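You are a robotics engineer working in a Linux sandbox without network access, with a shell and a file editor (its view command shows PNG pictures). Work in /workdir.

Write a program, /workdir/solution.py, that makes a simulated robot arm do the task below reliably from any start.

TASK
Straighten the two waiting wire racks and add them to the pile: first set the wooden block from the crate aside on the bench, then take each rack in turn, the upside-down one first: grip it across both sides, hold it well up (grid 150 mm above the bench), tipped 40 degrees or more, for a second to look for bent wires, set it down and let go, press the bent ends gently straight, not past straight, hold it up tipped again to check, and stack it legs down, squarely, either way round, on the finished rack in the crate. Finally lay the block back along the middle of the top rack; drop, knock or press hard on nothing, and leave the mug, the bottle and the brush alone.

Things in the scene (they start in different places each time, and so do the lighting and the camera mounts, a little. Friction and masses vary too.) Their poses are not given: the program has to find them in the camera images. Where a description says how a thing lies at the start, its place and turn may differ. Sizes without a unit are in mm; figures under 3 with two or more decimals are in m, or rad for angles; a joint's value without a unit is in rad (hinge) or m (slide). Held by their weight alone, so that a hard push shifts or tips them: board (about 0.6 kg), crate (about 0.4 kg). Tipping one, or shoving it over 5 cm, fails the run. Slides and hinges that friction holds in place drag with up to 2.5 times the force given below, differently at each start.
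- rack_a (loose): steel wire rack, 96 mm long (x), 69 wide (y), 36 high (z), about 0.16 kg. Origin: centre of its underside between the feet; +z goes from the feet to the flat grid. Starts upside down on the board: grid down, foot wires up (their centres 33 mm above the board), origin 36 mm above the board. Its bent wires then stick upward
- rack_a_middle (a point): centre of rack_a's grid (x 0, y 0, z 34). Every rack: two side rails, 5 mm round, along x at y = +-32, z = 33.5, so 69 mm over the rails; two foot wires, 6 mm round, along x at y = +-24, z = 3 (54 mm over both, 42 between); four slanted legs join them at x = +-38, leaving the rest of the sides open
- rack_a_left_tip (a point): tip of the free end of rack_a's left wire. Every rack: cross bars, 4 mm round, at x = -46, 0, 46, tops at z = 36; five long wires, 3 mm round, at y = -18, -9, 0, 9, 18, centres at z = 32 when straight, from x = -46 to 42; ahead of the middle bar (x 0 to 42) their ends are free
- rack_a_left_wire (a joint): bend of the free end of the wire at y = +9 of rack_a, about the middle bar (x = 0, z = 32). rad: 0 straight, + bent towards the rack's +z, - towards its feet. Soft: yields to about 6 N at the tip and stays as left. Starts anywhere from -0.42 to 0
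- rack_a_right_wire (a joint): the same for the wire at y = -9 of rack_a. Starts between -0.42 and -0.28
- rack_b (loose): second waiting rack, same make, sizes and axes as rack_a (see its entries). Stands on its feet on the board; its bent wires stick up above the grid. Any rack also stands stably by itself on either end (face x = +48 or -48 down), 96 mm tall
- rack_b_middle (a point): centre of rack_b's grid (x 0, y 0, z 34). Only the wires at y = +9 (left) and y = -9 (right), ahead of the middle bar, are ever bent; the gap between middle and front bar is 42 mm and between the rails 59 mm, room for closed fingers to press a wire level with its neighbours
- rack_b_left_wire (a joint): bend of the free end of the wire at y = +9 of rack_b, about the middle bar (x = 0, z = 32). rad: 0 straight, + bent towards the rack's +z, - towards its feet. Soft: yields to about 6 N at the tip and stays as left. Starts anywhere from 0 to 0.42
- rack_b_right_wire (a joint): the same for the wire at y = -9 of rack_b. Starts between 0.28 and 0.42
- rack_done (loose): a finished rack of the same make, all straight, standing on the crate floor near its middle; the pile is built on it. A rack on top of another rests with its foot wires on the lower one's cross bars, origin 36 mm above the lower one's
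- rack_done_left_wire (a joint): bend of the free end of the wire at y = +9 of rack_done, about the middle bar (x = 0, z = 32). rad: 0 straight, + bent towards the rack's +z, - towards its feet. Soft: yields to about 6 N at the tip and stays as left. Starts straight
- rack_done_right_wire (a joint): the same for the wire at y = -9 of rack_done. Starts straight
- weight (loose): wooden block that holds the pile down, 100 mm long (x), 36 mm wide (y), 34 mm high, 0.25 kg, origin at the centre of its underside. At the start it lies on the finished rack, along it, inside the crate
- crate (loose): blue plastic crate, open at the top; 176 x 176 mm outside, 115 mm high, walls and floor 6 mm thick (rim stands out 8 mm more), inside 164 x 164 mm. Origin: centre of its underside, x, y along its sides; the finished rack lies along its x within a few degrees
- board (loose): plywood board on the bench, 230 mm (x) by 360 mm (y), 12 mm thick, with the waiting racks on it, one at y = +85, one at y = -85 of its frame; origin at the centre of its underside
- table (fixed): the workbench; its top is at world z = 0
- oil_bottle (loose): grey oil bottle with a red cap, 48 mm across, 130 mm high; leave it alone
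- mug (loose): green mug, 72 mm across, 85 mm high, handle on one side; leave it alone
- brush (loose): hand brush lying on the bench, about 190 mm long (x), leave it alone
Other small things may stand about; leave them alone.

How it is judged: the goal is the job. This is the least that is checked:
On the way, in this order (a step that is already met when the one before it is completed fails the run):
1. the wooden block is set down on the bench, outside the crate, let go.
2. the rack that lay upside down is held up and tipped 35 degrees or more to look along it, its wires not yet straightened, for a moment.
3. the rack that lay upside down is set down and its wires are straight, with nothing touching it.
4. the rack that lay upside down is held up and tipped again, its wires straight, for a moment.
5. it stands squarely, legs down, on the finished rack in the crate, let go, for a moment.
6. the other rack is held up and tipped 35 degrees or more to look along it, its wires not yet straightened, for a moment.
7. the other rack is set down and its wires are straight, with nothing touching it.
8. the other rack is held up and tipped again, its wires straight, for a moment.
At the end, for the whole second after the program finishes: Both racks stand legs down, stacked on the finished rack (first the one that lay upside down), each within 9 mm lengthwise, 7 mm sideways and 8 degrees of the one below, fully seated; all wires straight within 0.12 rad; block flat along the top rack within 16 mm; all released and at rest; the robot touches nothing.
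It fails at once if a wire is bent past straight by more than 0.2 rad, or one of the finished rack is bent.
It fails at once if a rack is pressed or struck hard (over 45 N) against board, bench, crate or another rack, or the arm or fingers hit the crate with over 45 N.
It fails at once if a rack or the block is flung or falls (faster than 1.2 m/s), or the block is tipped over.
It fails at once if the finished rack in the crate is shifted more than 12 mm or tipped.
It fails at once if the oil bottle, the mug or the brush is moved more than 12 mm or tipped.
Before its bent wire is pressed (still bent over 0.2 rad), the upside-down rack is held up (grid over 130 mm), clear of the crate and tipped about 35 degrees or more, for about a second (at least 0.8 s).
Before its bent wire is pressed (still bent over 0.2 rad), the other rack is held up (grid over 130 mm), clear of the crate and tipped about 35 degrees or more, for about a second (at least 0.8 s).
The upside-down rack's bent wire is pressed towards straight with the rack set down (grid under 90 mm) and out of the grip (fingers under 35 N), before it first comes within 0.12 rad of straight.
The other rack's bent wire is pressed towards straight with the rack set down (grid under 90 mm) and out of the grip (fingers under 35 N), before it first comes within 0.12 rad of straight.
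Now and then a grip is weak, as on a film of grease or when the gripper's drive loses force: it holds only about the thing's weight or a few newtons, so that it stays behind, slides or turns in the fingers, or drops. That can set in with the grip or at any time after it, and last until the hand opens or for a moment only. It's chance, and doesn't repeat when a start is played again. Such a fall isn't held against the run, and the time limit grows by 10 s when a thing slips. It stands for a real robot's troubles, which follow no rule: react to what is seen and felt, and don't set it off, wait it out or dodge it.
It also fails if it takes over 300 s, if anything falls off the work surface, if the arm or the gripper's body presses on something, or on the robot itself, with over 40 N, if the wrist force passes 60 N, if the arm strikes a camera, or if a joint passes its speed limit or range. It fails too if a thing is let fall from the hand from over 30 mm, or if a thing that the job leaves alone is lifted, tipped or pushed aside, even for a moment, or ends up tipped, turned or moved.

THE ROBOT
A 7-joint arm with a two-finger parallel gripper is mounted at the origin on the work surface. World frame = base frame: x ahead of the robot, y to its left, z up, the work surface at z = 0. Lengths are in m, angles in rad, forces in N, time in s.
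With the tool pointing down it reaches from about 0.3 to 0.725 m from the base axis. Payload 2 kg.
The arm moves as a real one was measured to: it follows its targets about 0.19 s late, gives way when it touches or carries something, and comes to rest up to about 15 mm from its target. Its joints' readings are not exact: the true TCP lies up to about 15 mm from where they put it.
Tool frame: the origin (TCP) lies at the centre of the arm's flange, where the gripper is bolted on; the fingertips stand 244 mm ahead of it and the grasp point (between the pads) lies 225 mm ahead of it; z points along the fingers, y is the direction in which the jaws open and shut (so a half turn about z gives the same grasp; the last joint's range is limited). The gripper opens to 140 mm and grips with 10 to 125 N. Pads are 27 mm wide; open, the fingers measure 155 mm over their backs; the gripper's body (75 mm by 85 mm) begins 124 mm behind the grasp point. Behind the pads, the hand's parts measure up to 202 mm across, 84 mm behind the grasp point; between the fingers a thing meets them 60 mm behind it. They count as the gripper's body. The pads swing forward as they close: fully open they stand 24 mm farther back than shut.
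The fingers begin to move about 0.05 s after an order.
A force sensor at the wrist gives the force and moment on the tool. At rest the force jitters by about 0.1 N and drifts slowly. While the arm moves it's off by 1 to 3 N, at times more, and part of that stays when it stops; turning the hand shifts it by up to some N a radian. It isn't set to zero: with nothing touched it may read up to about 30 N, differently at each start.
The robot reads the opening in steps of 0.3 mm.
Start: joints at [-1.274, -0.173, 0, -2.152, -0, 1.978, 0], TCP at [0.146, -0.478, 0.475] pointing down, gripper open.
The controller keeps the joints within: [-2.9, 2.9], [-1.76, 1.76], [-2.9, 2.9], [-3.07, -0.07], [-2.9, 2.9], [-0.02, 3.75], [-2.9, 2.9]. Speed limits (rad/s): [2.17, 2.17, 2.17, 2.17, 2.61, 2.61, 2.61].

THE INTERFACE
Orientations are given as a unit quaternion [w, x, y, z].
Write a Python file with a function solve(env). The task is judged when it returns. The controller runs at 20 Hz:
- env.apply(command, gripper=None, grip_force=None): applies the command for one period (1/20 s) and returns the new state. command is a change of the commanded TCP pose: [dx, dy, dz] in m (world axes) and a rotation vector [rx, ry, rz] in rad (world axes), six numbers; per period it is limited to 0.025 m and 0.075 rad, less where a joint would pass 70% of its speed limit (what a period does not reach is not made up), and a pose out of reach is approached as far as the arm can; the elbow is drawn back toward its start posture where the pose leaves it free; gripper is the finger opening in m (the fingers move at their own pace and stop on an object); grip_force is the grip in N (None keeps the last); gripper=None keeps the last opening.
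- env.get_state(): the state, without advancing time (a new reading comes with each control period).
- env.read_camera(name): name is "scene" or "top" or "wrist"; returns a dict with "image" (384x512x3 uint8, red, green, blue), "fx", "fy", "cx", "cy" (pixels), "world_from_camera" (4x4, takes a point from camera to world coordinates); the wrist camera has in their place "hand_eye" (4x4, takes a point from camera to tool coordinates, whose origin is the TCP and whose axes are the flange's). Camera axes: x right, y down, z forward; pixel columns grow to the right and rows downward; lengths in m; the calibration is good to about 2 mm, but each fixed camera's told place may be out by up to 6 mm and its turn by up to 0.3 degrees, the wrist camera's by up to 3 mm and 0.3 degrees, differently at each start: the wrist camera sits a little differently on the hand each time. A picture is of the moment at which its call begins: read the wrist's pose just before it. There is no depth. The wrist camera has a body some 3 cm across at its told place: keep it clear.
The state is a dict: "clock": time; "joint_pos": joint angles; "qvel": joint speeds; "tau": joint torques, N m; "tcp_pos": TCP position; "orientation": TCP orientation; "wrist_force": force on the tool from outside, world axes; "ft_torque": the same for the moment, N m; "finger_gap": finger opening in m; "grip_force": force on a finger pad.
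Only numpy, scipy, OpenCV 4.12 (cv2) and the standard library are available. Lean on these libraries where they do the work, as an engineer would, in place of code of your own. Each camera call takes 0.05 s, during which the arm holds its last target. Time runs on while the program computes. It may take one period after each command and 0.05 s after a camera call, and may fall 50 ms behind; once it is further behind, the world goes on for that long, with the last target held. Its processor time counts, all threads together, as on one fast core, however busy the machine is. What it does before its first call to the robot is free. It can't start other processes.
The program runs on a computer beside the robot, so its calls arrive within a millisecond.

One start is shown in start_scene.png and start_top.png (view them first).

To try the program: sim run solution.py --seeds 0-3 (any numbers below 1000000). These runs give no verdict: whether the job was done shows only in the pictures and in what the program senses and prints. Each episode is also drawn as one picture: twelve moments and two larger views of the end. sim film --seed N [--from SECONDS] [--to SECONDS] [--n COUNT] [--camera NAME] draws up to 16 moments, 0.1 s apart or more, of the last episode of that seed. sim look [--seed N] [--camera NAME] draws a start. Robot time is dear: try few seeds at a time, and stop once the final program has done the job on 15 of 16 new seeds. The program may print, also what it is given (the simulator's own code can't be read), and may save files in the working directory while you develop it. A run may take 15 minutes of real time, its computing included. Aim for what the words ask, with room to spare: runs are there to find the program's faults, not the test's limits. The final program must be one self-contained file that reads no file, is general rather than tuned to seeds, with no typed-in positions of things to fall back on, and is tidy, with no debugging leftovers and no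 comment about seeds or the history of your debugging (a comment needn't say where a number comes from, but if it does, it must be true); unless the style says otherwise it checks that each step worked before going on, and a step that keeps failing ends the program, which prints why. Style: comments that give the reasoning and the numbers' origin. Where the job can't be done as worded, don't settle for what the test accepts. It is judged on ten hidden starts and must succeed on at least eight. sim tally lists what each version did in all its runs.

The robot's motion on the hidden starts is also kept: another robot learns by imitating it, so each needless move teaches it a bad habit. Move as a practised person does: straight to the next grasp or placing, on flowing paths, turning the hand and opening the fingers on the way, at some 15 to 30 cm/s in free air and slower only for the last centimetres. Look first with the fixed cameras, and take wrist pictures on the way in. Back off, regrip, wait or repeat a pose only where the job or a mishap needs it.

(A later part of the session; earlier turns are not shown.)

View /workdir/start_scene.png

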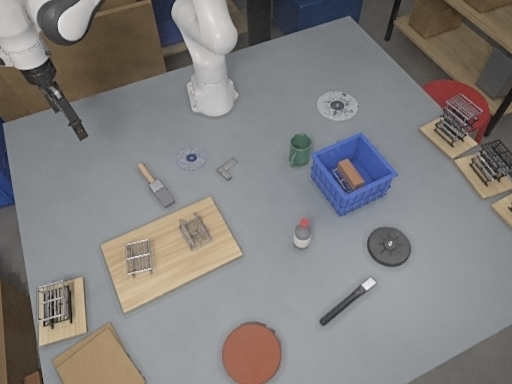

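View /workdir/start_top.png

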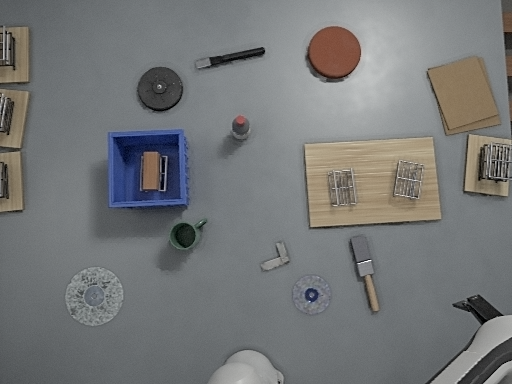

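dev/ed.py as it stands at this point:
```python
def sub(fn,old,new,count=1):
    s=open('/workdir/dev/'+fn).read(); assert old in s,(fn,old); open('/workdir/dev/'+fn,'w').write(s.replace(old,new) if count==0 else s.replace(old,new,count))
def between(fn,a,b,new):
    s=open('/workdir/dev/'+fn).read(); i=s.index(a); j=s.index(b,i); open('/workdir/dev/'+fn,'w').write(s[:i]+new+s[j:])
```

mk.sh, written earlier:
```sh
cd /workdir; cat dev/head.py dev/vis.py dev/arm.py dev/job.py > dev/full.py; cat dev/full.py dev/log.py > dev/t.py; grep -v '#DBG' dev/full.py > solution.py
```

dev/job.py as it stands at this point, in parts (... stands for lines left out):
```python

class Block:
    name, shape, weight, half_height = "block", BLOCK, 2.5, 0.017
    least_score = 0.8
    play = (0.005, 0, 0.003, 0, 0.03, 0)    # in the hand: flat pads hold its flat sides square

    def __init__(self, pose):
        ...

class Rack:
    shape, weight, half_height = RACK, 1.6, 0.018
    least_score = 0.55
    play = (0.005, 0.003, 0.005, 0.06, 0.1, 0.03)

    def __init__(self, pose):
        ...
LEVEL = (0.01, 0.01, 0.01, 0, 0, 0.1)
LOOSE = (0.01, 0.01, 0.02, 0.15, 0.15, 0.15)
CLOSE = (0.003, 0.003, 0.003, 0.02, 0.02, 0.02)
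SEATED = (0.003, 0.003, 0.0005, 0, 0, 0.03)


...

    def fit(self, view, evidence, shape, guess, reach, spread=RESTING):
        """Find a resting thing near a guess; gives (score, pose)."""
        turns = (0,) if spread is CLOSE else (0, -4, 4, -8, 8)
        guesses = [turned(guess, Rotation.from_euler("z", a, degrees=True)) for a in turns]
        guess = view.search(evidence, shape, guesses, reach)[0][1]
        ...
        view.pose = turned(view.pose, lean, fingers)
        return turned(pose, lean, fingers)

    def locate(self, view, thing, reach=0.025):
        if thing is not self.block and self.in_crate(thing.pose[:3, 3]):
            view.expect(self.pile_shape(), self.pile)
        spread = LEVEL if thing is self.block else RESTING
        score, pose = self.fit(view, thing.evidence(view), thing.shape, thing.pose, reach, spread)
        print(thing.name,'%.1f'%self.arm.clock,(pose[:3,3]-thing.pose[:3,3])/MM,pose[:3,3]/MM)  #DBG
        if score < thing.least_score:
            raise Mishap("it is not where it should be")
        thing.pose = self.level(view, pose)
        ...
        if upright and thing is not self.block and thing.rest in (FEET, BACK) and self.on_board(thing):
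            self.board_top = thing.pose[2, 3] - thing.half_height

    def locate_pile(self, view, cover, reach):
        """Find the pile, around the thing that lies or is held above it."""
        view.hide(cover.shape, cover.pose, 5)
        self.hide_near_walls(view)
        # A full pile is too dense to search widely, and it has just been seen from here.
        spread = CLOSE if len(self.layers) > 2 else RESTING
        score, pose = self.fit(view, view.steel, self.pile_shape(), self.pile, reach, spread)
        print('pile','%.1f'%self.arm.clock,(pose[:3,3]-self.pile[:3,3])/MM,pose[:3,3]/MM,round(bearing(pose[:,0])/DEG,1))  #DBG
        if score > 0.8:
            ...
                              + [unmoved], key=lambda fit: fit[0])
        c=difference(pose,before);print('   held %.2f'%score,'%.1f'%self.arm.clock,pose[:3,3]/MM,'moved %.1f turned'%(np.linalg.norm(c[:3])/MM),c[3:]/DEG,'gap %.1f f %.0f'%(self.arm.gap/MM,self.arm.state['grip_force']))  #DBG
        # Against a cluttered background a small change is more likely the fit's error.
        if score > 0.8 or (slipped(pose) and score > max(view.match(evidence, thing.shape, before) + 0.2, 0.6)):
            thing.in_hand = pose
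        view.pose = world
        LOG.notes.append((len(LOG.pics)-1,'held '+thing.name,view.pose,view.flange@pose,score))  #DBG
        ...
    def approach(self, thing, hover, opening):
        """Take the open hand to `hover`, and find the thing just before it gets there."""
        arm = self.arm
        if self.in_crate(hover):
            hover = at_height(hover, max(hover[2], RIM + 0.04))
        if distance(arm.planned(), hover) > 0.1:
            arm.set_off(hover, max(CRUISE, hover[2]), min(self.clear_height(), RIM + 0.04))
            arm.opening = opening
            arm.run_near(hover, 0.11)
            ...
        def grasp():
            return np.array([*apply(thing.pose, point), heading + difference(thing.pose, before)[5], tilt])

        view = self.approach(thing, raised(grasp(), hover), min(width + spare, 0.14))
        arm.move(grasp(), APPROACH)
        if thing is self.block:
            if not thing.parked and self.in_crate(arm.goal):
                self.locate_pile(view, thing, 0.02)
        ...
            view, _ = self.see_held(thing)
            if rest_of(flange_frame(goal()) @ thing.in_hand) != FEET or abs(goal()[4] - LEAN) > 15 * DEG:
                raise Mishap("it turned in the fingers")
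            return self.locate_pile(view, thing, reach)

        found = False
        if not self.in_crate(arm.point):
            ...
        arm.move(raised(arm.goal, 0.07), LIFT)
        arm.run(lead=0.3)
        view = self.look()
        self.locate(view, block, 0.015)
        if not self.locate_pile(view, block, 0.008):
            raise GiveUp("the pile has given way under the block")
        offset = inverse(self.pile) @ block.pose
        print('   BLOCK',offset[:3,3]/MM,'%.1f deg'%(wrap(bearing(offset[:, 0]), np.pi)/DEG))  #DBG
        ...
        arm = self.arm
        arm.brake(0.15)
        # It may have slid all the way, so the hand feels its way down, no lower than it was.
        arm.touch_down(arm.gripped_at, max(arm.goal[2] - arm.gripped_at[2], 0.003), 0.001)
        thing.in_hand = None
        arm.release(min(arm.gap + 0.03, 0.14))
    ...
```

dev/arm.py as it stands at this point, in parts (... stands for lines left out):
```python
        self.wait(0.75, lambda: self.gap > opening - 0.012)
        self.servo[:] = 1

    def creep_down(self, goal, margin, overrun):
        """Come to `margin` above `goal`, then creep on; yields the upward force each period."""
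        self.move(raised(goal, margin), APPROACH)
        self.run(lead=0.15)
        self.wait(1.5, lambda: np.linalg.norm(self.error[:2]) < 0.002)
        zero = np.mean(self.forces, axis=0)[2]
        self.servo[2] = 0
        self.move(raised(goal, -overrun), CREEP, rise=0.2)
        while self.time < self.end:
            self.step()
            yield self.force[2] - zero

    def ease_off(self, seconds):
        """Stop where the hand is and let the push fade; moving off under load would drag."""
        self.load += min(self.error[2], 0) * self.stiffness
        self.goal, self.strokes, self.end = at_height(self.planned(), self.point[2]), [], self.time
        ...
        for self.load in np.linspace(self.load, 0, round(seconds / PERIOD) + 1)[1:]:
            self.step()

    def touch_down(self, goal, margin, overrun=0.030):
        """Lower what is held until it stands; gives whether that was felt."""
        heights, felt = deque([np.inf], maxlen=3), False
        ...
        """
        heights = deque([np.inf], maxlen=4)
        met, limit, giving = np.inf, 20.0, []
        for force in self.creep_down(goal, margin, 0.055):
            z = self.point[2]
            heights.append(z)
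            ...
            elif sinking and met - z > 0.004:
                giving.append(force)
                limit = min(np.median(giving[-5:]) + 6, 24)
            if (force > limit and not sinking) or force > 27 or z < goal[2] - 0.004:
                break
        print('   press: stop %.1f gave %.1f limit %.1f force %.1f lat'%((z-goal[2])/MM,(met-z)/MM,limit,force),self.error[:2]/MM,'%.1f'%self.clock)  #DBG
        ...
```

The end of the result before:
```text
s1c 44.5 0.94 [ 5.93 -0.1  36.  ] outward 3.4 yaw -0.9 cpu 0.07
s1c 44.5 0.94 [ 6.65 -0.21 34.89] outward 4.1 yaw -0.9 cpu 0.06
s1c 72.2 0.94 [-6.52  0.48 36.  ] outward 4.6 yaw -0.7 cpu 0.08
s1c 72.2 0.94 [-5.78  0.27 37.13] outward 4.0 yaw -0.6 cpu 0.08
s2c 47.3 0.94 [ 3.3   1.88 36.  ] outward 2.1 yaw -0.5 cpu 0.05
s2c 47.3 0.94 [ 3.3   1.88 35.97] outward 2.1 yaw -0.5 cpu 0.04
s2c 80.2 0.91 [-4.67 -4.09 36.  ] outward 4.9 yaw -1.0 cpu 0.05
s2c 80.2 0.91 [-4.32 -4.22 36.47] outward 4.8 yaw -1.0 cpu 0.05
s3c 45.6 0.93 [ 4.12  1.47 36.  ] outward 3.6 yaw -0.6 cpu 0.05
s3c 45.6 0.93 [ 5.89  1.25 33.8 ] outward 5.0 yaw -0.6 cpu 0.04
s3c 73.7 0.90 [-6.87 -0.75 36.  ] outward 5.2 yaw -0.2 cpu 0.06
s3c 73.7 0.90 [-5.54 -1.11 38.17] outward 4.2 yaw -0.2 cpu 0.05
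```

```bash
cd /workdir && cat > dev/e3.py <<'E'
from ed import *
sub('job.py','SEATED = (0.003, 0.003, 0.0005, 0, 0, 0.03)','SEATED = (0.003, 0.003, 0, 0, 0, 0.03)')
sub('job.py','''    least_score = 0.8
''','''    least_score, sure_score = 0.8, 0.97     # of a fit that is believed, and of an exact one
''')
sub('job.py','''    least_score = 0.55
''','''    least_score, sure_score = 0.55, 0.8
''')
sub('job.py','''        if score > 0.8 or (slipped(pose) and score > max(view.match(evidence, thing.shape, before) + 0.2, 0.6)):
''','''        clearly_better = max(view.match(evidence, thing.shape, before) + 0.2, thing.least_score + 0.05)
        if score > thing.sure_score or (slipped(pose) and score > clearly_better):
''')
sub('job.py','''        if self.in_crate(hover):
            hover = at_height(hover, max(hover[2], RIM + 0.04))
''','''        if self.in_crate(hover):
            # From above the rim, a finger would hide the thing unless the hand is wide open.
            hover, opening = at_height(hover, max(hover[2], RIM + 0.04)), 0.125
''')
sub('job.py','''        view = self.approach(thing, raised(grasp(), hover), min(width + spare, 0.14))
        arm.move(grasp(), APPROACH)
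''','''        opening = min(width + spare, 0.14)
        view = self.approach(thing, raised(grasp(), hover), opening)
        arm.opening = opening
        arm.move(grasp(), APPROACH)
''')
sub('job.py','''    def locate(self, view, thing, reach=0.025):
''','''    def locate(self, view, thing, reach=0.025, spread=None):
''')
sub('job.py','''        spread = LEVEL if thing is self.block else RESTING
        score, pose = self.fit(view, thing.evidence(view), thing.shape, thing.pose, reach, spread)
''','''        score, pose = self.fit(view, thing.evidence(view), thing.shape, thing.pose, reach,
                               spread or (LEVEL if thing is self.block else RESTING))
''')
sub('job.py','def locate_pile(self, view, cover, reach):','def locate_pile(self, view, cover, reach, spread=RESTING):')
sub('job.py','''        # A full pile is too dense to search widely, and it has just been seen from here.
        spread = CLOSE if len(self.layers) > 2 else RESTING
''','')
sub('job.py','turns = (0,) if spread is CLOSE else (0, -4, 4, -8, 8)','turns = (0, -4, 4, -8, 8) if spread[5] > 0.05 else (0,)')
sub('job.py','''            return self.locate_pile(view, thing, reach)
''','''            # A full pile is too dense to search widely, and it has just been seen from here.
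            return self.locate_pile(view, thing, reach, CLOSE if thing is self.block else RESTING)
''')
sub('job.py','''        self.locate(view, block, 0.015)
        if not self.locate_pile(view, block, 0.008):
''','''        self.locate(view, block, 0.015, SEATED)
        if not self.locate_pile(view, block, 0.008, SEATED):
''')
between('arm.py','    def creep_down','    def ease_off','''    def creep_down(self, goal, margin, overrun):
        """Creep from `margin` above `goal` to `overrun` below; yields the upward force."""
        self.move(raised(goal, margin), APPROACH)
        self.run(lead=0.15)
        self.wait(1.5, lambda: np.linalg.norm(self.error[:2]) < 0.002)
        zero = np.mean(self.forces, axis=0)[2]
        self.servo[2] = 0
        # The target goes further, since the springs must be stretched to push.
        self.move(raised(goal, -0.06), CREEP, rise=0.2)
        while self.time < self.end and self.point[2] > goal[2] - overrun:
            self.step()
            yield self.force[2] - zero

''')
sub('arm.py','def touch_down(self, goal, margin, overrun=0.030):','def touch_down(self, goal, margin, overrun=0.025):')
sub('arm.py','self.creep_down(goal, margin, 0.055)','self.creep_down(goal, margin, 0.004)')
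sub('arm.py',' or force > 27 or z < goal[2] - 0.004:',' or force > 27:')
sub('job.py','0.003), 0.001)','0.003), 0.0)')
E
cd dev && python3 e3.py && cd .. && sh dev/mk.sh && sim run dev/t.py --seeds 4-7 > r1.txt; cat r1.txt | cut -c1-170
```

```text
seed 4: ran (103.95 s, 0.05 s of it while the program computed)
  peaks (forces smoothed over 0.04 s; joint_speed as a share of its limit): {'wrist_N': 24.61, 'joint_speed': 0.56}
  printed:
    tag 16453
    survey [0.6094 0.362 ] [array([ 0.5428, -0.2426]), array([ 0.5529, -0.4124])] [array([ 0.6791, -0.011 ,  0.125 ])] [0.5805 0.1056 0.    ] [ 0.1056 -0.2693 -2.8268]
       fit 0.99 lean 0.0 block 4.2 [19.414  -3.7586 -8.3675] [634.3991 355.8093  50.6325]
       fit 0.89 lean 2.1 pile 4.3 [12.3239 -3.1857  1.128 ] [627.3091 356.3822  25.128 ] -18.2
       grasp err [0.7074 0.4546 0.0487] [0.0128 0.0037 0.1369] 5.5
       held 1.00 8.7 [ -5.7308   2.3405 231.9333] moved 8.8 turned [-5.0904  0.2887  0.2533] gap 34.8 f 41
       touch 1 -2.7 [-1.582   0.1932] 10.2
       fit 0.96 lean 2.7    fit 0.64 lean 2.9 glance
       fit 0.96 lean 1.7 upside-down rack 12.9 [ 4.712  -1.9453  1.2002] [ 553.4138 -254.3374   30.9282]
       grasp err [-0.5103  0.1055 -0.9925] [0.0963 0.0553 0.0698] 13.8
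       held 0.71 17.8 [  2.6038   0.983  239.4733] moved 3.4 turned [-0.5759 -1.3606  0.7444] gap 51.8 f 40
       held 0.71 18.5 [  2.4738   1.0486 239.6711] moved 3.2 turned [-0.2789 -1.4662  0.743 ] gap 51.8 f 40
       hold: tip 50 grid z 196
       held 0.97 19.9 [  0.2685   1.0107 237.8838] moved 2.9 turned [-1.4369  0.6053  0.0973] gap 51.8 f 40
       touch 1 3.5 [-1.3612  1.2484] 21.1
       fit 0.93 lean 1.8 upside-down rack 21.4 [-0.9055 -0.0693 -3.2142] [ 545.3339 -252.9182   30.7185]
       wires 0 [0.15 0.33] [ 1.5812  1.3462  0.0641 -2.7282]
       press: stop 0.9 gave 14.2 limit 21.4 force 21.9 lat [1.9068 2.1915] 24.6
       fit 0.96 lean 2.1 upside-down rack 25.3 [ 0.187  -0.2389 -0.2834] [ 545.2567 -252.7117   30.478 ]
       press: stop 1.3 gave 6.7 limit 23.1 force 23.6 lat [0.0975 0.5   ] 28.2
       fit 0.96 lean 2.4 upside-down rack 30.1 [-4.3278 -0.3314 -3.8408] [ 540.5321 -252.9967   26.509 ]
       grasp err [-1.8671 -1.3025 -1.7428] [-0.1796  0.2562  0.1628] 31.2
       held 0.94 33.6 [ 10.2079   1.0812 243.0612] moved 2.7 turned [-1.5089  2.3483  1.3237] gap 51.5 f 40
       held 0.94 34.3 [ 10.1521   1.0451 242.6522] moved 0.4 turned [-0.0893  0.1667  0.0086] gap 51.5 f 40
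       hold: tip 53 grid z 186
       wires 0 [-0. -0.] [0. 0. 0. 0.]
       held 0.76 35.5 [ 10.9013   0.8091 244.9728] moved 2.4 turned [-1.965  -0.1363  1.5271] gap 51.5 f 40
       touch 1 3.7 [-0.5346  1.2195] 37.0
       fit 0.67 lean 0.7 upside-down rack 39.1 [-11.3657  -0.6435  -9.3686] [ 534.0354 -254.6012   54.8149]
       grasp err [-0.9974  1.0485 -2.592 ] [ 0.1607  0.3842 -0.0156] 41.2
    41.9 s, upside-down rack: the grip is weak
       touch 1 5.7 [-0.4206 -0.6195] 42.6
       fit 0.42 lean 0.4 upside-down rack 43.1 [-0.6323  1.2676 -0.4467] [ 533.8875 -253.3942   54.2644]
    43.1 s, upside-down rack: it is not where it should be
       fit 0.42 lean 0.5    fit 0.47 lean 10.7    fit 0.87 lean 1.1    fit 0.43 lean 9.5    FOUND 0.87 end [ 541.6348 -258.461    61.5463] lean 1.1
       fit 0.77 lean 0.7 upside-down rack 47.4 [-5.9113  1.2225 -5.7828] [ 534.5297 -255.6164   55.6901]
       grasp err [-0.9277 -0.9339 -2.6138] [-0.025   0.5384 -0.1974] 49.1
       held 0.77 52.8 [ -1.1538   0.6494 243.9451] moved 3.3 turned [-0.4894  0.4056 -0.3753] gap 66.4 f 43
       fit 0.94 lean 2.1 pile 52.9 [ 5.5632 -1.746  -0.4454] [627.7727 358.0154  24.5078] -17.9
       held 0.83 53.5 [ -1.6561   0.8691 243.3342] moved 2.8 turned [-0.8387  0.4067 -0.2506] gap 66.4 f 43
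       fit 0.94 lean 2.8 pile 53.6 [5.0336 0.0218 0.546 ] [626.3492 360.8357  25.6066] -17.4
       PAIR 0.85 seated 0 held 1 [ 0.5536 -2.7772 54.7076] -0.9 deg pile moved [3.1842 0.4938 0.0685] 54.2
       touch 1 2.6 [-2.5104 -0.4523] 55.1
       PAIR 0.89 seated 1 held 1 [-0.8714 -0.9723 36.0087] 0.2 deg pile moved [ 1.8391 -0.0704  2.7672] 55.2
       PAIR 0.92 seated 1 held 0 [-3.977  -1.2601 36.    ] 0.2 deg pile moved [ 2.7712 -0.7574 -0.3393] 55.5
    55.5 s, upside-down rack: it does not stand squarely on the pile
       fit 0.72 lean 8.2    fit 0.49 lean 5.9    fit 0.48 lean 2.8    fit 0.44 lean 0.6    fit 0.45 lean 3.8    fit 0.48 lean 0.6    fit 0.43 lean 2.7    fit 0.50 lean 4.
       fit 0.66 lean 6.4 upside-down rack 61.3 [ 0.7668  0.5789 -0.7236] [625.1385 356.695   55.7087]
       grasp err [ 0.3557 -1.4023  0.3055] [-0.2322 -0.1644 -0.1479] 62.4
       held 0.83 63.5 [ -8.9761   1.0651 231.083 ] moved 10.5 turned [-1.2977 -5.2952  0.0553] gap 67.0 f 41
       fit 0.86 lean 1.5 pile 63.6 [ 2.3999 -0.8416 -1.1745] [623.7954 361.4481  25.8796] -17.6
       PAIR 0.94 seated 0 held 1 [-3.9857 -1.4312 56.904 ] 0.1 deg pile moved [ 0.8364 -0.7724  1.3217] 64.3
       touch 1 0.5 [-1.7988 -0.7527] 65.3
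       PAIR 0.92 seated 1 held 1 [-0.733  -1.0855 35.9976] -0.4 deg pile moved [ 2.0773 -0.1507 -0.1516] 65.4
       PAIR 0.93 seated 1 held 0 [-2.6882 -1.0244 36.    ] -0.7 deg pile moved [ 1.5095 -0.2125  0.2505] 65.7
       fit 0.97 lean 2.4    fit 0.68 lean 5.2 glance
       fit 0.96 lean 1.6 standing rack 70.0 [-3.0064 -4.5538  4.4835] [ 559.0657 -426.0958   33.0528]
       grasp err [-0.1146 -0.8504 -1.0633] [-0.0081  0.0775 -0.0143] 70.8
       held 0.80 73.5 [  2.028    0.7265 239.9621] moved 1.5 turned [-0.2983  0.3656 -0.1245] gap 66.7 f 41
       held 0.80 74.2 [  2.0306   0.7782 240.1574] moved 1.5 turned [-0.4282  0.3307 -0.1044] gap 66.7 f 41
       hold: tip 50 grid z 216
       held 0.97 75.7 [  1.1898   0.7466 238.8611] moved 1.8 turned [-1.1582  0.3109 -0.0209] gap 66.7 f 41
       touch 1 1.1 [-0.5811  0.2799] 76.8
       fit 0.94 lean 1.6 standing rack 77.2 [ 0.5794  0.1813 -1.3343] [ 495.2954 -341.2618   32.332 ]
       wires 0 [0.06 0.36] [ 0.2917  4.9363  0.0479 -2.4571]
       press: stop -0.6 gave 14.4 limit 21.1 force 22.0 lat [-1.9606 -2.1055] 80.4
       fit 0.97 lean 2.1 standing rack 81.1 [ 0.3632 -1.4979  0.1105] [ 495.5366 -342.3481   32.4527]
       press: stop -0.6 gave 4.8 limit 18.5 force 18.8 lat [ 0.1681 -0.7734] 83.8
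       fit 0.97 lean 2.0 standing rack 85.2 [-1.1248 -2.199  -1.1457] [ 493.504  -343.5199   31.3498]
       grasp err [-1.2026 -0.5984  0.4588] [ 0.3237 -0.1338 -0.0608] 86.0
       held 0.92 88.3 [ -6.2686   0.3393 238.9164] moved 1.3 turned [-0.2965 -1.2249 -0.0686] gap 66.7 f 41
       held 0.92 89.1 [ -6.219    0.3829 239.1282] moved 0.2 turned [-0.052   0.0421  0.0019] gap 66.7 f 41
       hold: tip 51 grid z 216
       wires 0 [0. 0.] [0. 0. 0. 0.]
       held 0.81 92.2 [ -6.4398   0.5834 239.9134] moved 0.8 turned [-0.2281 -0.5332 -0.0308] gap 66.7 f 41
       fit 0.97 lean 1.1 pile 92.3 [ 4.6599 -2.0641 -1.6753] [626.1281 359.7694  61.9463] 162.1
       held 0.76 92.8 [ -6.7066   0.773  239.8187] moved 0.3 turned [-0.4082 -0.2982 -0.148 ] gap 66.7 f 41
       fit 0.92 lean 0.6 pile 92.8 [ 1.6376 -1.4709 -0.7494] [625.5877 360.3341  62.0073] 162.3
       PAIR 0.93 seated 0 held 1 [-0.4198  2.4103 57.2247] -0.5 deg pile moved [-0.6949  0.4789  0.4421] 93.5
       touch 1 1.9 [-2.3276 -0.3767] 94.5
       PAIR 0.92 seated 1 held 1 [-1.3214  2.4124 35.986 ] 0.6 deg pile moved [1.2486 0.4054 0.5288] 94.6
       PAIR 0.91 seated 1 held 0 [-0.3062  1.2772 36.    ] -0.3 deg pile moved [-0.1431 -1.2985  1.2805] 94.9
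       fit 0.99 lean 0.0 block 96.8 [2.9884 4.4657 0.3471] [585.0588 109.8936  14.6316]
       grasp err [-1.7081  0.5157 -1.1915] [-0.2001  0.0846  0.0853] 97.7
       held 0.99 99.8 [ -7.8601   0.     231.7896] moved 6.1 turned [-0.     -1.2341 -0.    ] gap 34.4 f 39
       fit 0.92 lean 1.1 pile 99.9 [ 3.1285 -0.7989 -1.0734] [623.9728 359.7634  99.1544] -17.7
       held 0.98 100.0 [ -8.0083   0.     231.298 ] moved 0.5 turned [-0.     -0.3869  0.    ] gap 34.4 f 39
       fit 0.90 lean 1.1 pile 100.0 [ 2.0712 -0.2922  0.7873] [624.278 359.462  99.637] -17.4
       touch 1 -0.3 [-2.4978  0.968 ] 101.5
       fit 0.98 lean 0.0 block 102.3 [ 2.8585 -2.682   0.    ] [626.0883 352.6661 133.8674]
       fit 0.94 lean 0.0 pile 102.4 [2.6606 0.1572 0.    ] [625.4199 358.9301  99.2123] -17.5
       BLOCK [ 2.5233 -5.7722 34.6552] 0.5 deg
    Done.
seed 5: ran (83.8 s)
  peaks (forces smoothed over 0.04 s; joint_speed as a share of its limit): {'wrist_N': 24.43, 'joint_speed': 0.6}
  printed:
    tag 3187
    survey [0.5545 0.3002] [array([ 0.5003, -0.3011]), array([ 0.4857, -0.1347])] [array([ 0.6855, -0.0136,  0.125 ])] [0.4865 0.0587 0.    ] [ 1.5245 -0.1296 -2.0023]
       fit 0.99 lean 0.0 block 4.0 [13.5307 -7.9743 -7.1341] [557.4695 297.287   51.8659]
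       fit 0.89 lean 2.1 pile 4.0 [ 15.2946 -12.2877   2.2134] [559.2334 292.9736  26.2134] -20.7
       grasp err [ 0.2432  0.2026 -0.175 ] [0.1017 0.1117 0.0036] 5.2
       held 0.96 8.2 [ -4.7561   0.     232.232 ] moved 7.0 turned [-0.      1.0062  0.    ] gap 34.8 f 41
       touch 1 -7.3 [-1.4851 -0.0056] 9.6
       fit 0.95 lean 1.6    fit 0.43 lean 3.7 glance
       fit 0.95 lean 2.1 upside-down rack 12.4 [ 1.9845 -1.8958  0.9479] [ 507.1489 -313.2285   29.6362]
       grasp err [-0.1182  0.3061 -0.902 ] [0.0856 0.0515 0.0486] 13.3
       held 0.80 16.8 [ -3.1643   0.2157 236.271 ] moved 5.1 turned [-1.1519 -0.6322  0.2528] gap 51.8 f 40
       held 0.79 17.6 [ -3.526    0.2557 236.8305] moved 5.0 turned [-1.1657  0.524   0.1741] gap 51.8 f 40
       hold: tip 50 grid z 196
       held 0.95 19.1 [ -3.9158   0.3543 236.8385] moved 5.2 turned [-1.4062  0.7988 -0.2451] gap 51.8 f 40
       touch 1 4.5 [-1.0193  0.7278] 20.4
       fit 0.95 lean 1.8 upside-down rack 20.8 [-0.9533 -0.3076 -2.5487] [ 507.2965 -315.9519   31.4912]
       wires 0 [0.36 0.36] [ 1.9633  0.6567  0.1146 -2.1706]
       press: stop 0.4 gave 12.0 limit 15.3 force 15.7 lat [1.1862 0.882 ] 23.4
       fit 0.95 lean 2.4 upside-down rack 24.1 [ 0.6942  0.166  -0.3512] [ 507.5889 -315.5803   31.1523]
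       press: stop -0.1 gave 11.7 limit 24.0 force 24.4 lat [1.4518 1.4876] 26.9
       fit 0.95 lean 2.0 upside-down rack 28.8 [-5.6397 -0.5917 -4.462 ] [ 501.7447 -315.8058   27.3226]
       grasp err [-2.344  -1.2235 -0.8725] [-0.1462  0.1847  0.2991] 29.8
       held 0.89 32.0 [  7.95    -0.2058 242.2008] moved 1.1 turned [-0.587   1.8463  0.7386] gap 51.5 f 41
       held 0.89 32.8 [  7.7731  -0.2452 241.818 ] moved 0.4 turned [0.0252 0.1566 0.0035] gap 51.5 f 41
       hold: tip 52 grid z 187
       wires 0 [-0. -0.] [0. 0. 0. 0.]
       held 0.59 34.4 [  8.5912  -1.084  242.6387] moved 1.4 turned [-1.6934 -0.0344  2.0817] gap 51.5 f 41
       touch 1 3.3 [-1.3269  2.3357] 35.8
       fit 0.81 lean 1.3 upside-down rack 37.9 [-13.1428  -0.6002  -8.2731] [ 495.608  -318.2082   56.8957]
       grasp err [-1.3543  0.0774 -2.407 ] [-0.1532  0.3514  0.1736] 38.9
       held 0.85 42.5 [  0.9931   0.0681 243.8025] moved 3.9 turned [-0.7498  1.5634 -0.0801] gap 66.4 f 43
       fit 0.95 lean 1.6 pile 42.6 [ 4.9598 -3.0698  2.3045] [559.4954 293.4173  28.1803] -19.9
       held 0.83 43.2 [  0.2537   0.0143 242.7122] moved 1.3 turned [ 0.2435 -0.7722  0.2115] gap 66.4 f 43
       fit 0.98 lean 0.1 pile 43.4 [-1.0061 -0.9891 -4.1972] [558.2669 297.5062  26.3857] -19.9
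       PAIR 0.96 seated 0 held 1 [ 1.8068 -1.7203 57.197 ] -0.7 deg pile moved [-1.1828  0.5349 -1.0058] 44.0
       touch 1 1.7 [-2.7221 -1.0874] 45.0
       PAIR 0.93 seated 1 held 1 [ 3.0803  1.2381 35.9814] -0.2 deg pile moved [-1.266  -0.3735  1.4758] 45.0
       touch 1 0.5 [-1.0156  0.2977] 46.2
       PAIR 0.95 seated 1 held 1 [-1.922  -1.4221 36.0053] -0.0 deg pile moved [ 1.3019 -0.1625  0.7833] 46.4
       PAIR 0.97 seated 1 held 0 [-2.7067 -1.5698 36.    ] -0.1 deg pile moved [ 0.333   0.3166 -0.2798] 46.6
       fit 0.96 lean 1.9    fit 0.59 lean 2.4 glance
       fit 0.95 lean 2.3 standing rack 49.5 [ 1.136  -4.2415  2.4335] [ 493.1636 -143.9856   30.4169]
       grasp err [-0.5125 -0.3008 -0.1535] [0.0355 0.0986 0.0414] 50.4
       held 0.93 53.2 [  0.8215   0.1172 237.3371] moved 3.5 turned [-0.8179  0.5404  0.0898] gap 66.7 f 41
       held 0.94 54.0 [  0.7345   0.1157 237.2189] moved 0.1 turned [ 0.0107 -0.4612  0.0326] gap 66.7 f 41
       hold: tip 50 grid z 217
       held 0.93 55.5 [  0.5488   0.1083 237.2261] moved 0.2 turned [ 0.0639  0.2884 -0.0079] gap 66.7 f 41
       touch 1 3.7 [-1.5099  0.503 ] 56.5
       fit 0.94 lean 1.3 standing rack 56.8 [ 0.4418  0.5298 -1.5556] [ 531.5609 -180.7379   32.013 ]
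       wires 0 [0.15 0.27] [ 0.9468  4.8444  0.0323 -3.4827]
       press: stop -0.2 gave 12.3 limit 15.8 force 16.3 lat [-1.4748 -1.7992] 59.6
       fit 0.97 lean 2.3 standing rack 60.4 [ 0.693  -1.0461  0.0965] [ 531.9458 -181.6942   32.1029]
       press: stop -0.2 gave 11.4 limit 21.1 force 21.5 lat [-0.2954 -1.7088] 63.1
       fit 0.95 lean 1.6 standing rack 64.5 [-0.7149 -2.7965 -0.7118] [ 530.1874 -183.4449   31.2264]
       grasp err [-0.7862 -0.6761  0.3252] [ 0.2178  0.0241 -0.0527] 65.3
       held 0.94 67.6 [ -6.6286  -0.1091 239.199 ] moved 0.7 turned [-0.6632 -1.1932  0.0002] gap 66.7 f 41
       held 0.95 68.3 [ -6.6684  -0.116  239.1113] moved 0.1 turned [-0.009  -0.031   0.0078] gap 66.7 f 41
       hold: tip 51 grid z 216
       wires 0 [0. 0.] [0. 0. 0. 0.]
       held 0.78 70.6 [ -7.0222  -0.0969 238.6857] moved 0.6 turned [-0.0154 -0.5049  0.095 ] gap 66.7 f 41
       fit 0.96 lean 1.0 pile 70.7 [ 4.2215 -3.5522  1.1023] [555.0377 294.2976  64.0235] 160.2
       held 0.75 71.2 [ -7.0251  -0.0007 238.9722] moved 0.4 turned [-0.0565 -0.3603 -0.035 ] gap 66.7 f 41
       fit 0.91 lean 2.3 pile 71.2 [ 2.7855  2.3205 -1.7354] [555.1634 296.7874  62.1732] 160.1
       PAIR 0.95 seated 0 held 1 [ 3.5986  4.2514 54.1272] 0.3 deg pile moved [3.1114 1.0141 0.0201] 71.8
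       touch 1 1.3 [-1.713  -0.9387] 72.8
       PAIR 0.93 seated 1 held 1 [-2.8422 -0.3594 35.9775] -0.6 deg pile moved [-2.2365  0.673   0.7154] 73.0
       touch 1 0.1 [-0.6134  0.3932] 74.2
       PAIR 0.94 seated 1 held 1 [ 2.2113  3.1129 36.0144] 0.5 deg pile moved [1.2153 0.4443 0.4064] 74.3
       PAIR 0.95 seated 1 held 0 [ 1.9194  2.4866 36.    ] 0.6 deg pile moved [-0.3021 -0.5907 -0.0379] 74.7
       fit 0.99 lean 0.0 block 76.7 [-3.9101  5.6521  5.262 ] [484.0783  64.3047  14.975 ]
       grasp err [-1.4908 -1.8696 -0.7422] [-0.1742  0.094   0.0138] 77.5
       held 0.99 79.5 [ -6.2875   0.     236.4858] moved 1.9 turned [0.     0.6201 0.    ] gap 34.4 f 39
       fit 0.91 lean 0.8 pile 79.7 [ 3.2928 -0.3706 -0.8176] [551.9271 296.142   98.4333] -19.3
       held 0.98 79.7 [ -6.3595   0.     236.4988] moved 0.1 turned [ 0.     0.002 -0.   ] gap 34.4 f 39
       fit 0.97 lean 0.9 pile 79.8 [-0.7659  0.1201  3.8089] [550.03   295.8664 101.5559] -18.9
       touch 1 -7.0 [-2.1348 -0.8379] 81.4
       fit 0.99 lean 0.0 block 82.2 [ 0.7212 -0.784   0.    ] [547.3527 292.27   129.0157]
       fit 0.96 lean 0.0 pile 82.3 [ 1.4301  0.8205 -0.    ] [550.5056 295.8082 101.0544] -19.4
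       BLOCK [-1.7961 -4.3857 27.9613] -0.0 deg
    Done.
seed 6: ran (99.9 s)
  peaks (forces smoothed over 0.04 s; joint_speed as a share of its limit): {'wrist_N': 24.38, 'joint_speed': 0.6}
< truncated lines 182-185 >
...7126] [610.1915 250.6542  54.2874]
       fit 0.94 lean 1.3 pile 4.0 [10.4156 -2.8248  1.4321] [606.8178 253.567   25.4321] -15.0
       grasp err [ 0.3788  0.2461 -0.0381] [0.079  0.1048 0.0818] 5.0
       held 0.99 8.0 [ -4.4099   0.     231.8405] moved 7.7 turned [0.     0.1448 0.    ] gap 34.8 f 40
       touch 1 0.5 [-1.258  -0.0012] 9.4
       fit 0.93 lean 1.9    fit 0.57 lean 4.0 glance
       fit 0.96 lean 1.7 upside-down rack 12.4 [-0.7759 -3.1444  1.662 ] [ 506.2624 -385.4475   30.7797]
       grasp err [-0.1969 -0.272  -0.5809] [0.0394 0.0354 0.0219] 13.2
       held 0.84 16.9 [ -0.4068   0.4328 235.4419] moved 5.0 turned [-2.1152 -1.3463  0.4185] gap 51.8 f 40
       held 0.85 17.6 [ -0.2465   0.3961 235.6948] moved 0.3 turned [-0.2789 -0.1554  0.1051] gap 51.8 f 40
       hold: tip 52 grid z 199
       held 0.94 19.2 [ -0.7081   0.7129 237.5157] moved 1.9 turned [ 0.2148  1.6132 -0.6633] gap 51.8 f 40
       touch 1 3.9 [-0.7233  0.7221] 20.4
       fit 0.92 lean 2.1 upside-down rack 20.8 [-0.8976  0.4816 -3.7734] [ 482.0076 -357.4956   30.6372]
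       wires 0 [0.33 0.3 ] [ 3.785   1.1037  0.3178 -2.6756]
       press: stop 1.1 gave 11.2 limit 16.2 force 16.4 lat [1.3666 1.1672] 23.6
       fit 0.94 lean 1.9 upside-down rack 24.2 [-0.2533 -0.6283  0.22  ] [ 481.6708 -357.5379   30.926 ]
       press: stop 0.4 gave 13.0 limit 23.4 force 24.1 lat [1.595 1.362] 27.1
       fit 0.97 lean 1.7 upside-down rack 29.0 [-5.0482 -0.1024 -4.6339] [ 476.3978 -357.3736   26.6021]
       grasp err [-2.406  -1.4323 -0.4968] [-0.0708  0.065   0.08  ] 29.9
       held 0.83 32.2 [  9.683    0.2465 243.7654] moved 1.7 turned [-1.7205  3.1869  1.4507] gap 51.5 f 43
       held 0.82 33.0 [  9.4837   0.2072 243.3623] moved 0.5 turned [-0.1839  0.3866  0.0843] gap 51.5 f 43
       hold: tip 54 grid z 186
       wires 0 [-0. -0.] [0. 0. 0. 0.]
       held 0.61 34.5 [ 15.5979  -2.0954 249.155 ] moved 8.7 turned [ 1.7303 11.0791  3.3967] gap 51.5 f 43
       touch 1 2.6 [-1.0016  2.2284] 36.0
       fit 0.71 lean 0.8 upside-down rack 38.0 [-12.0335   1.9515  -7.4949] [ 470.4465 -357.6104   56.3982]
       grasp err [-1.8687  0.3875 -2.2911] [-0.1426  0.4338  0.2337] 39.0
       held 0.80 42.7 [  0.0903   0.5076 244.0274] moved 4.1 turned [-0.5826  1.5419 -0.2505] gap 66.4 f 43
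       fit 0.96 lean 1.5 pile 42.8 [3.5056 2.5708 0.6198] [607.2039 254.5375  25.0575] -15.2
       held 0.79 43.4 [ -0.4888   0.5606 242.8271] moved 3.0 turned [-1.0065  1.4178 -0.413 ] gap 66.4 f 43
       fit 0.95 lean 1.8 pile 43.5 [2.7661 1.5217 0.2426] [605.7192 258.3433  25.7408] -14.9
       PAIR 0.93 seated 0 held 1 [-2.8776 -2.6908 54.3589] -0.6 deg pile moved [ 0.7868  0.5851 -0.4659] 44.1
       touch 1 3.0 [-3.0454 -0.2056] 45.0
       PAIR 0.94 seated 1 held 1 [ 3.5502 -0.4479 35.979 ] 0.2 deg pile moved [-0.432  -0.0445  1.6606] 45.2
       touch 1 0.1 [-1.3992  0.6999] 46.5
       PAIR 0.95 seated 1 held 1 [-2.057  -2.4772 36.0096] -0.8 deg pile moved [ 2.6014  0.0153 -0.0002] 46.6
       PAIR 0.96 seated 1 held 0 [-3.7396 -2.4861 36.    ] -1.5 deg pile moved [ 0.5645 -0.235   0.666 ] 46.9
    46.9 s, upside-down rack: it does not stand squarely on the pile
       fit 0.44 lean 7.3    fit 0.47 lean 6.8    fit 0.49 lean 2.6    fit 0.39 lean 10.5    fit 0.46 lean 3.3    fit 0.51 lean 8.4    fit 0.42 lean 0.8    fit 0.32 lean 2
       fit 0.79 lean 3.3    fit 0.51 lean 16.2    fit 0.27 lean 21.3    fit 0.46 lean 3.7    fit 0.46 lean 1.4    fit 0.34 lean 5.3    fit 0.19 lean 17.7    fit 0.48 lean
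       fit 0.78 lean 2.9 upside-down rack 57.5 [ 0.9867 -0.5865  2.0156] [601.0986 256.1913  64.6472]
       grasp err [-0.0506  0.1064 -0.2058] [-0.2365  0.0225 -0.0241] 58.5
       held 0.75 59.2 [ -7.6648   0.712  241.1383] moved 1.7 turned [-0.7388  0.7566 -0.913 ] gap 66.4 f 42
       fit 0.88 lean 0.8 pile 59.3 [ 1.2923  0.0648 -0.0493] [604.8261 260.4266  27.147 ] -13.7
       PAIR 0.95 seated 0 held 1 [-6.3823 -4.0781 58.2714] 1.3 deg pile moved [ 1.2925 -0.2762 -0.2052] 59.9
       touch 1 0.5 [-1.1642 -1.3901] 60.9
       PAIR 0.94 seated 1 held 1 [-2.1408  1.5963 36.0111] -0.1 deg pile moved [ 1.2478 -0.6171  1.2263] 61.0
       PAIR 0.95 seated 1 held 0 [-3.4518  1.2107 36.    ] 0.1 deg pile moved [ 1.3151  0.2605 -0.8868] 61.3
       fit 0.95 lean 1.7    fit 0.51 lean 2.3 glance
       fit 0.96 lean 1.6 standing rack 64.2 [ 0.2278 -3.4382  1.5247] [ 533.2804 -214.8903   31.8672]
       grasp err [-0.9204 -0.2995 -0.8778] [0.021  0.1366 0.097 ] 65.0
    65.7 s, standing rack: the grip is weak
       touch 1 3.0 [-0.1776 -0.371 ] 66.5
       fit 0.96 lean 1.9 standing rack 67.3 [ 1.4395 -2.1328  0.338 ] [ 532.3527 -215.3937   31.9034]
       grasp err [-0.2625  0.453   0.7738] [ 0.0997 -0.0184 -0.0745] 68.2
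       held 0.91 70.9 [  0.5265   0.494  238.7916] moved 2.1 turned [-1.0611  0.858  -0.0046] gap 66.7 f 41
       held 0.91 71.7 [  0.5537   0.4874 238.8729] moved 0.1 turned [ 0.012 -0.124 -0.029] gap 66.7 f 41
       hold: tip 50 grid z 217
       held 0.90 73.1 [  0.6881   0.4029 238.3132] moved 0.6 turned [0.0895 0.6415 0.03  ] gap 66.7 f 41
       touch 1 2.2 [-0.9946 -0.131 ] 74.2
       fit 0.94 lean 2.0 standing rack 74.5 [ 0.4648  0.1011 -1.2665] [ 534.1333 -217.1967   32.7435]
       wires 0 [0.15 0.36] [ 2.1055  8.322   0.     -5.8787]
       press: stop -0.8 gave 16.1 limit 13.4 force 14.1 lat [-1.5954 -2.2798] 77.2
       fit 0.96 lean 2.1 standing rack 77.8 [ 0.4281 -1.3787 -0.1199] [ 534.27   -218.158    32.6235]
       press: stop -0.7 gave 6.5 limit 18.5 force 19.2 lat [-0.2826 -1.1181] 80.5
       fit 0.97 lean 1.9 standing rack 81.9 [-0.7543 -2.7151 -0.7233] [ 532.4936 -220.0056   31.8709]
       grasp err [-1.1832 -1.1001  0.3351] [ 0.2925 -0.0324 -0.1259] 82.7
       held 0.98 85.0 [ -6.6555   0.2414 239.4986] moved 1.1 turned [-0.6801 -1.1093 -0.0851] gap 66.4 f 41
       held 0.98 85.7 [ -6.6756   0.2443 239.4858] moved 0.0 turned [-0.0103  0.0005 -0.0004] gap 66.4 f 41
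       hold: tip 51 grid z 216
       wires 0 [0. 0.] [0. 0. 0. 0.]
       held 0.79 88.0 [ -7.0327   0.39   239.6039] moved 0.4 turned [-0.1538 -0.4031 -0.1215] gap 66.4 f 41
       fit 0.98 lean 1.3 pile 88.1 [ 4.6897 -4.0095 -0.7831] [606.0839 257.9876  62.337 ] 165.4
       held 0.68 89.0 [ -6.9978   0.4915 239.9849] moved 0.6 turned [-0.3823 -0.3434 -0.2344] gap 66.4 f 41
       fit 0.98 lean 0.9 pile 89.0 [1.0434 0.4205 0.7947] [604.4877 260.7741  64.0122] 165.6
       PAIR 0.95 seated 0 held 1 [-0.0784  2.9957 58.1993] -0.4 deg pile moved [0.2049 1.0762 0.2773] 89.7
       touch 1 -1.0 [-2.3809 -0.8002] 90.7
       PAIR 0.95 seated 1 held 1 [ 1.5441  0.901  36.0039] 0.3 deg pile moved [ 2.1886  0.1054 -1.1199] 90.8
       PAIR 0.95 seated 1 held 0 [ 1.2966  0.4365 36.    ] 0.6 deg pile moved [-0.1557 -0.727   0.2595] 91.1
       fit 1.00 lean 0.0 block 93.0 [ 1.6873  2.9674 -0.3746] [561.9539  36.5396  17.0661]
       grasp err [-1.5921  0.6571 -1.5045] [-0.1242  0.172   0.1162] 93.8
       held 0.99 95.8 [ -7.3395   0.     234.6246] moved 3.1 turned [ 0.     -0.6802  0.    ] gap 34.4 f 40
       fit 0.93 lean 1.0 pile 96.0 [ 2.3643 -1.172  -0.1909] [602.5843 260.9065  99.1428] -14.0
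       held 0.99 96.0 [ -7.4711   0.     234.8248] moved 0.2 turned [-0.    0.38 -0.  ] gap 34.4 f 40
       fit 0.93 lean 1.0 pile 96.2 [2.0761 0.0721 0.3237] [602.9992 260.87    99.0396] -13.9
       touch 1 -1.6 [-2.0325 -0.758 ] 97.5
       fit 0.99 lean 0.0 block 98.3 [ 1.3326 -1.1826  0.    ] [601.4344 259.6827 132.3472]
       fit 0.95 lean 0.0 pile 98.4 [ 2.2795 -0.2212  0.    ] [603.7426 260.8772  98.9556] -14.0
       BLOCK [-1.9514 -1.7166 33.3916] -0.1 deg
    Done.
seed 7: ran (89.4 s)
  peaks (forces smoothed over 0.04 s; joint_speed as a share of its limit): {'wrist_N': 24.09, 'joint_speed': 0.58}
  printed:
    tag 3911
    survey [0.4941 0.3378] [array([ 0.4616, -0.388 ]), array([ 0.4448, -0.2225])] [array([0.7207, 0.0052, 0.125 ])] [ 0.5199 -0.0104  0.    ] [-0.6151 -1.4022 -0.2699]
       fit 0.99 lean 0.0 block 4.0 [19.2157 -5.3173 -9.4082] [515.8709 337.9467  49.5918]
       fit 0.93 lean 2.5 pile 4.0 [11.7572 -5.3599  1.0951] [508.4123 337.904   25.0951] -3.9
       grasp err [0.5947 0.0061 0.5839] [0.0069 0.0736 0.1762] 5.1
       held 1.00 8.8 [ -8.3099   0.6113 231.7716] moved 10.6 turned [-1.5805 -0.0454  0.9276] gap 34.8 f 40
       touch 1 -2.6 [-0.9666  0.0253] 10.3
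       fit 0.93 lean 1.5    fit 0.63 lean 2.2 glance
       fit 0.95 lean 1.4 upside-down rack 13.2 [-1.5853 -2.6523  1.2338] [ 463.5105 -397.9174   31.6302]
       grasp err [ 0.2622 -0.494  -0.3538] [0.0566 0.0267 0.0625] 14.1
    14.7 s, upside-down rack: the grip is weak
       touch 0 -3.3 [0.6701 0.1317] 15.6
       fit 0.95 lean 1.6 upside-down rack 16.4 [ 0.2366 -1.1003  1.0044] [ 463.8795 -396.4371   32.3166]
       grasp err [-0.2357  0.078   0.7344] [-0.0228  0.0008  0.0013] 17.2
    17.8 s, upside-down rack: the grip is weak
       touch 0 -4.4 [0.4471 0.3022] 18.8
       fit 0.95 lean 1.6 upside-down rack 19.6 [ 0.986  -1.1283 -0.2321] [ 464.6239 -396.4666   32.0472]
       grasp err [-0.0397  0.1725  0.7384] [-0.0109 -0.0194 -0.0638] 20.4
       held 0.86 24.4 [ -0.6128   0.6911 239.3512] moved 0.9 turned [-1.0392  0.7651 -0.003 ] gap 51.5 f 40
       held 0.86 25.1 [ -0.7665   0.853  240.0026] moved 0.7 turned [ 0.37    0.7879 -0.0872] gap 51.5 f 40
       hold: tip 49 grid z 197
       held 0.96 26.6 [ -0.904    0.5963 238.6918] moved 1.3 turned [-0.8783 -0.9633  0.0572] gap 51.5 f 40
       touch 1 2.4 [-1.4113  0.6335] 27.8
       fit 0.96 lean 1.1 upside-down rack 28.1 [-0.7385 -0.0608 -1.8804] [ 452.2662 -395.5091   32.5385]
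       wires 0 [0.42 0.36] [ 8.7753  1.4641  0.3856 -6.2113]
       press: stop -0.7 gave 14.7 limit 15.6 force 15.7 lat [2.1487 1.1759] 30.8
       fit 0.97 lean 1.6 upside-down rack 31.4 [ 0.0231 -0.0863 -0.7744] [ 452.2966 -395.2882   31.7901]
       press: stop -0.8 gave 17.7 limit 22.2 force 23.1 lat [2.8716 2.115 ] 34.4
       fit 0.97 lean 1.3 upside-down rack 36.2 [-6.038  -0.1626 -5.3919] [ 446.3066 -395.1963   27.0284]
       grasp err [-2.4379 -1.0348 -0.0314] [ 0.0821 -0.1114 -0.1163] 37.1
       held 0.95 39.4 [  5.2955  -0.0679 243.0319] moved 2.3 turned [-0.1809  2.3938 -0.1213] gap 51.8 f 41
       held 0.95 40.1 [  5.3136  -0.0353 243.1925] moved 0.2 turned [ 0.0344  0.0643 -0.0523] gap 51.8 f 41
       hold: tip 53 grid z 186
       wires 0 [-0.    0.03] [0.     0.0531 0.     0.    ]
       held 0.64 41.7 [  6.6888   0.0823 245.3177] moved 2.5 turned [ 0.5129 -1.0303  0.0468] gap 51.8 f 41
       touch 1 3.2 [-1.1151  2.1574] 43.1
       fit 0.79 lean 1.5 upside-down rack 45.2 [-12.459    2.3016 -10.0693] [ 441.0399 -394.966    55.5446]
       grasp err [-1.9064 -0.3675 -1.2165] [ 0.1186  0.0589 -0.0865] 46.1
       held 0.93 50.2 [ -0.2268   0.2617 243.3059] moved 3.1 turned [-0.2758  1.3485  0.0043] gap 66.4 f 43
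       fit 0.96 lean 1.2 pile 50.4 [6.1352 1.4559 2.9442] [507.6544 339.955   26.9247] -2.5
       held 0.76 51.0 [  0.3262   0.2984 243.5951] moved 0.6 turned [-0.4373  0.6641 -0.3283] gap 66.4 f 43
       fit 0.97 lean 1.6 pile 51.0 [ 1.7667  1.8753 -1.0037] [506.3682 344.183   26.791 ] -2.2
       PAIR 0.93 seated 0 held 1 [ 0.6445 -2.5913 53.8123] 0.5 deg pile moved [0.5868 1.8641 1.7132] 51.6
       touch 1 -1.2 [-2.1725 -1.6471] 52.6
       PAIR 0.92 seated 1 held 1 [ 0.3138 -0.48   35.9965] -0.6 deg pile moved [ 1.0544  0.7868 -1.3756] 52.8
       PAIR 0.93 seated 1 held 0 [-1.0409 -0.6987 36.    ] -1.1 deg pile moved [0.3693 0.2921 1.048 ] 53.1
       fit 0.97 lean 2.2    fit 0.32 lean 6.4 glance
       fit 0.96 lean 2.7 standing rack 56.4 [-4.3707 -5.8681  3.1927] [ 451.1137 -231.212    31.5206]
       grasp err [-0.3435 -0.1801 -0.337 ] [ 0.0475  0.0757 -0.0334] 57.2
       held 0.94 60.2 [  1.2684   0.3503 238.4227] moved 2.6 turned [-0.7784  0.8641 -0.0543] gap 66.7 f 41
       held 0.94 61.0 [  1.5      0.4129 238.9614] moved 0.6 turned [-0.0132  0.2258  0.0104] gap 66.7 f 41
       hold: tip 49 grid z 216
       held 0.94 62.5 [  0.82     0.3066 237.8449] moved 1.3 turned [ 0.0704 -0.5221  0.0447] gap 66.7 f 41
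       touch 1 3.1 [-0.8676  0.3886] 63.5
       fit 0.93 lean 0.4 standing rack 63.9 [ 0.3586  0.4758 -1.1389] [ 494.3034 -267.9553   32.8421]
       wires 0 [0.03 0.36] [ 0.2025  6.5149  0.0729 -4.243 ]
       press: stop -1.1 gave 16.4 limit 18.7 force 18.7 lat [-1.9626 -3.0628] 66.8
       fit 0.95 lean 0.8 standing rack 68.2 [-1.7477 -2.6191 -0.6886] [ 492.4961 -270.4931   32.1557]
       grasp err [-2.5643 -1.138   0.7279] [ 0.2476 -0.0642 -0.1145] 69.0
       held 0.96 71.3 [ -7.3809   0.137  239.0696] moved 1.8 turned [-0.7716 -1.0925  0.0231] gap 66.4 f 41
       held 0.96 72.0 [ -7.3683   0.1399 239.102 ] moved 0.0 turned [ 0.0032 -0.013  -0.0127] gap 66.4 f 41
       hold: tip 51 grid z 216
       wires 0 [0.06 0.  ] [0.4735 0.     0.     0.    ]
       held 0.82 74.8 [ -7.293    0.0759 238.5622] moved 0.5 turned [-0.001   0.5891  0.0249] gap 66.4 f 41
       fit 0.97 lean 1.3 pile 74.9 [ 4.855  -3.3369  0.8607] [505.1028 341.1492  64.31  ] 176.3
       held 0.70 75.7 [ -7.2212   0.3    239.9079] moved 1.4 turned [-0.1504 -0.8143 -0.1671] gap 66.4 f 41
       fit 0.95 lean 1.4 pile 75.8 [ 3.4316  0.8283 -2.5565] [505.2718 343.2399  62.3067] 176.6
       PAIR 0.94 seated 0 held 1 [ 1.5814  2.2003 58.7966] -0.3 deg pile moved [ 1.0677 -0.0668 -0.0347] 76.5
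       touch 1 2.3 [-2.0355 -1.0959] 77.5
       PAIR 0.90 seated 1 held 1 [-2.7285  1.6788 35.9828] -0.3 deg pile moved [-0.8742  1.013   1.0491] 77.6
       touch 1 0.2 [-1.1276 -0.5506] 78.8
       PAIR 0.89 seated 1 held 1 [ 0.842   0.5439 36.0034] 0.2 deg pile moved [ 0.977  -0.5698 -0.3583] 79.0
       PAIR 0.91 seated 1 held 0 [ 1.2331  0.1704 36.    ] 0.1 deg pile moved [-0.1228 -0.4317  0.7114] 79.3
       fit 0.99 lean 0.0 block 81.7 [ 4.5827  2.9755 -1.5282] [525.4534  -7.4443  12.8753]
       grasp err [-1.5697  0.8001 -1.4362] [-0.0669  0.2424  0.1392] 82.5
       held 0.95 85.0 [ -6.7509   0.     230.8879] moved 6.0 turned [ 0.     -0.7098  0.    ] gap 34.8 f 39
       fit 0.93 lean 0.7 pile 85.2 [ 2.5628 -0.8432 -0.1207] [502.2388 343.4658  99.5757] -2.9
       held 0.94 85.2 [ -4.7745   0.     232.4475] moved 4.5 turned [ 0.     -1.7952  0.    ] gap 34.8 f 39
       fit 0.91 lean 1.0 pile 85.4 [1.4667 0.3602 0.0521] [502.567  343.6746  99.5241] -3.0
       touch 1 -8.1 [-1.9221 -1.3664] 87.0
       fit 0.93 lean 0.0 block 87.8 [ 8.4744 -2.0712  0.    ] [508.4029 341.8704 126.463 ]
       fit 0.92 lean 0.0 pile 87.9 [ 2.3381 -0.2173 -0.    ] [503.3897 343.7279  99.6088] -3.1
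       BLOCK [ 5.1065 -1.5832 26.8541] 0.4 deg
    Done.
seed 4 drawn, picture: /workdir/pics/film_14_4.png
seed 5 drawn, picture: /workdir/pics/film_14_5.png
seed 6 drawn, picture: /workdir/pics/film_14_6.png
seed 7 drawn, picture: /workdir/pics/film_14_7.png
4 run
```

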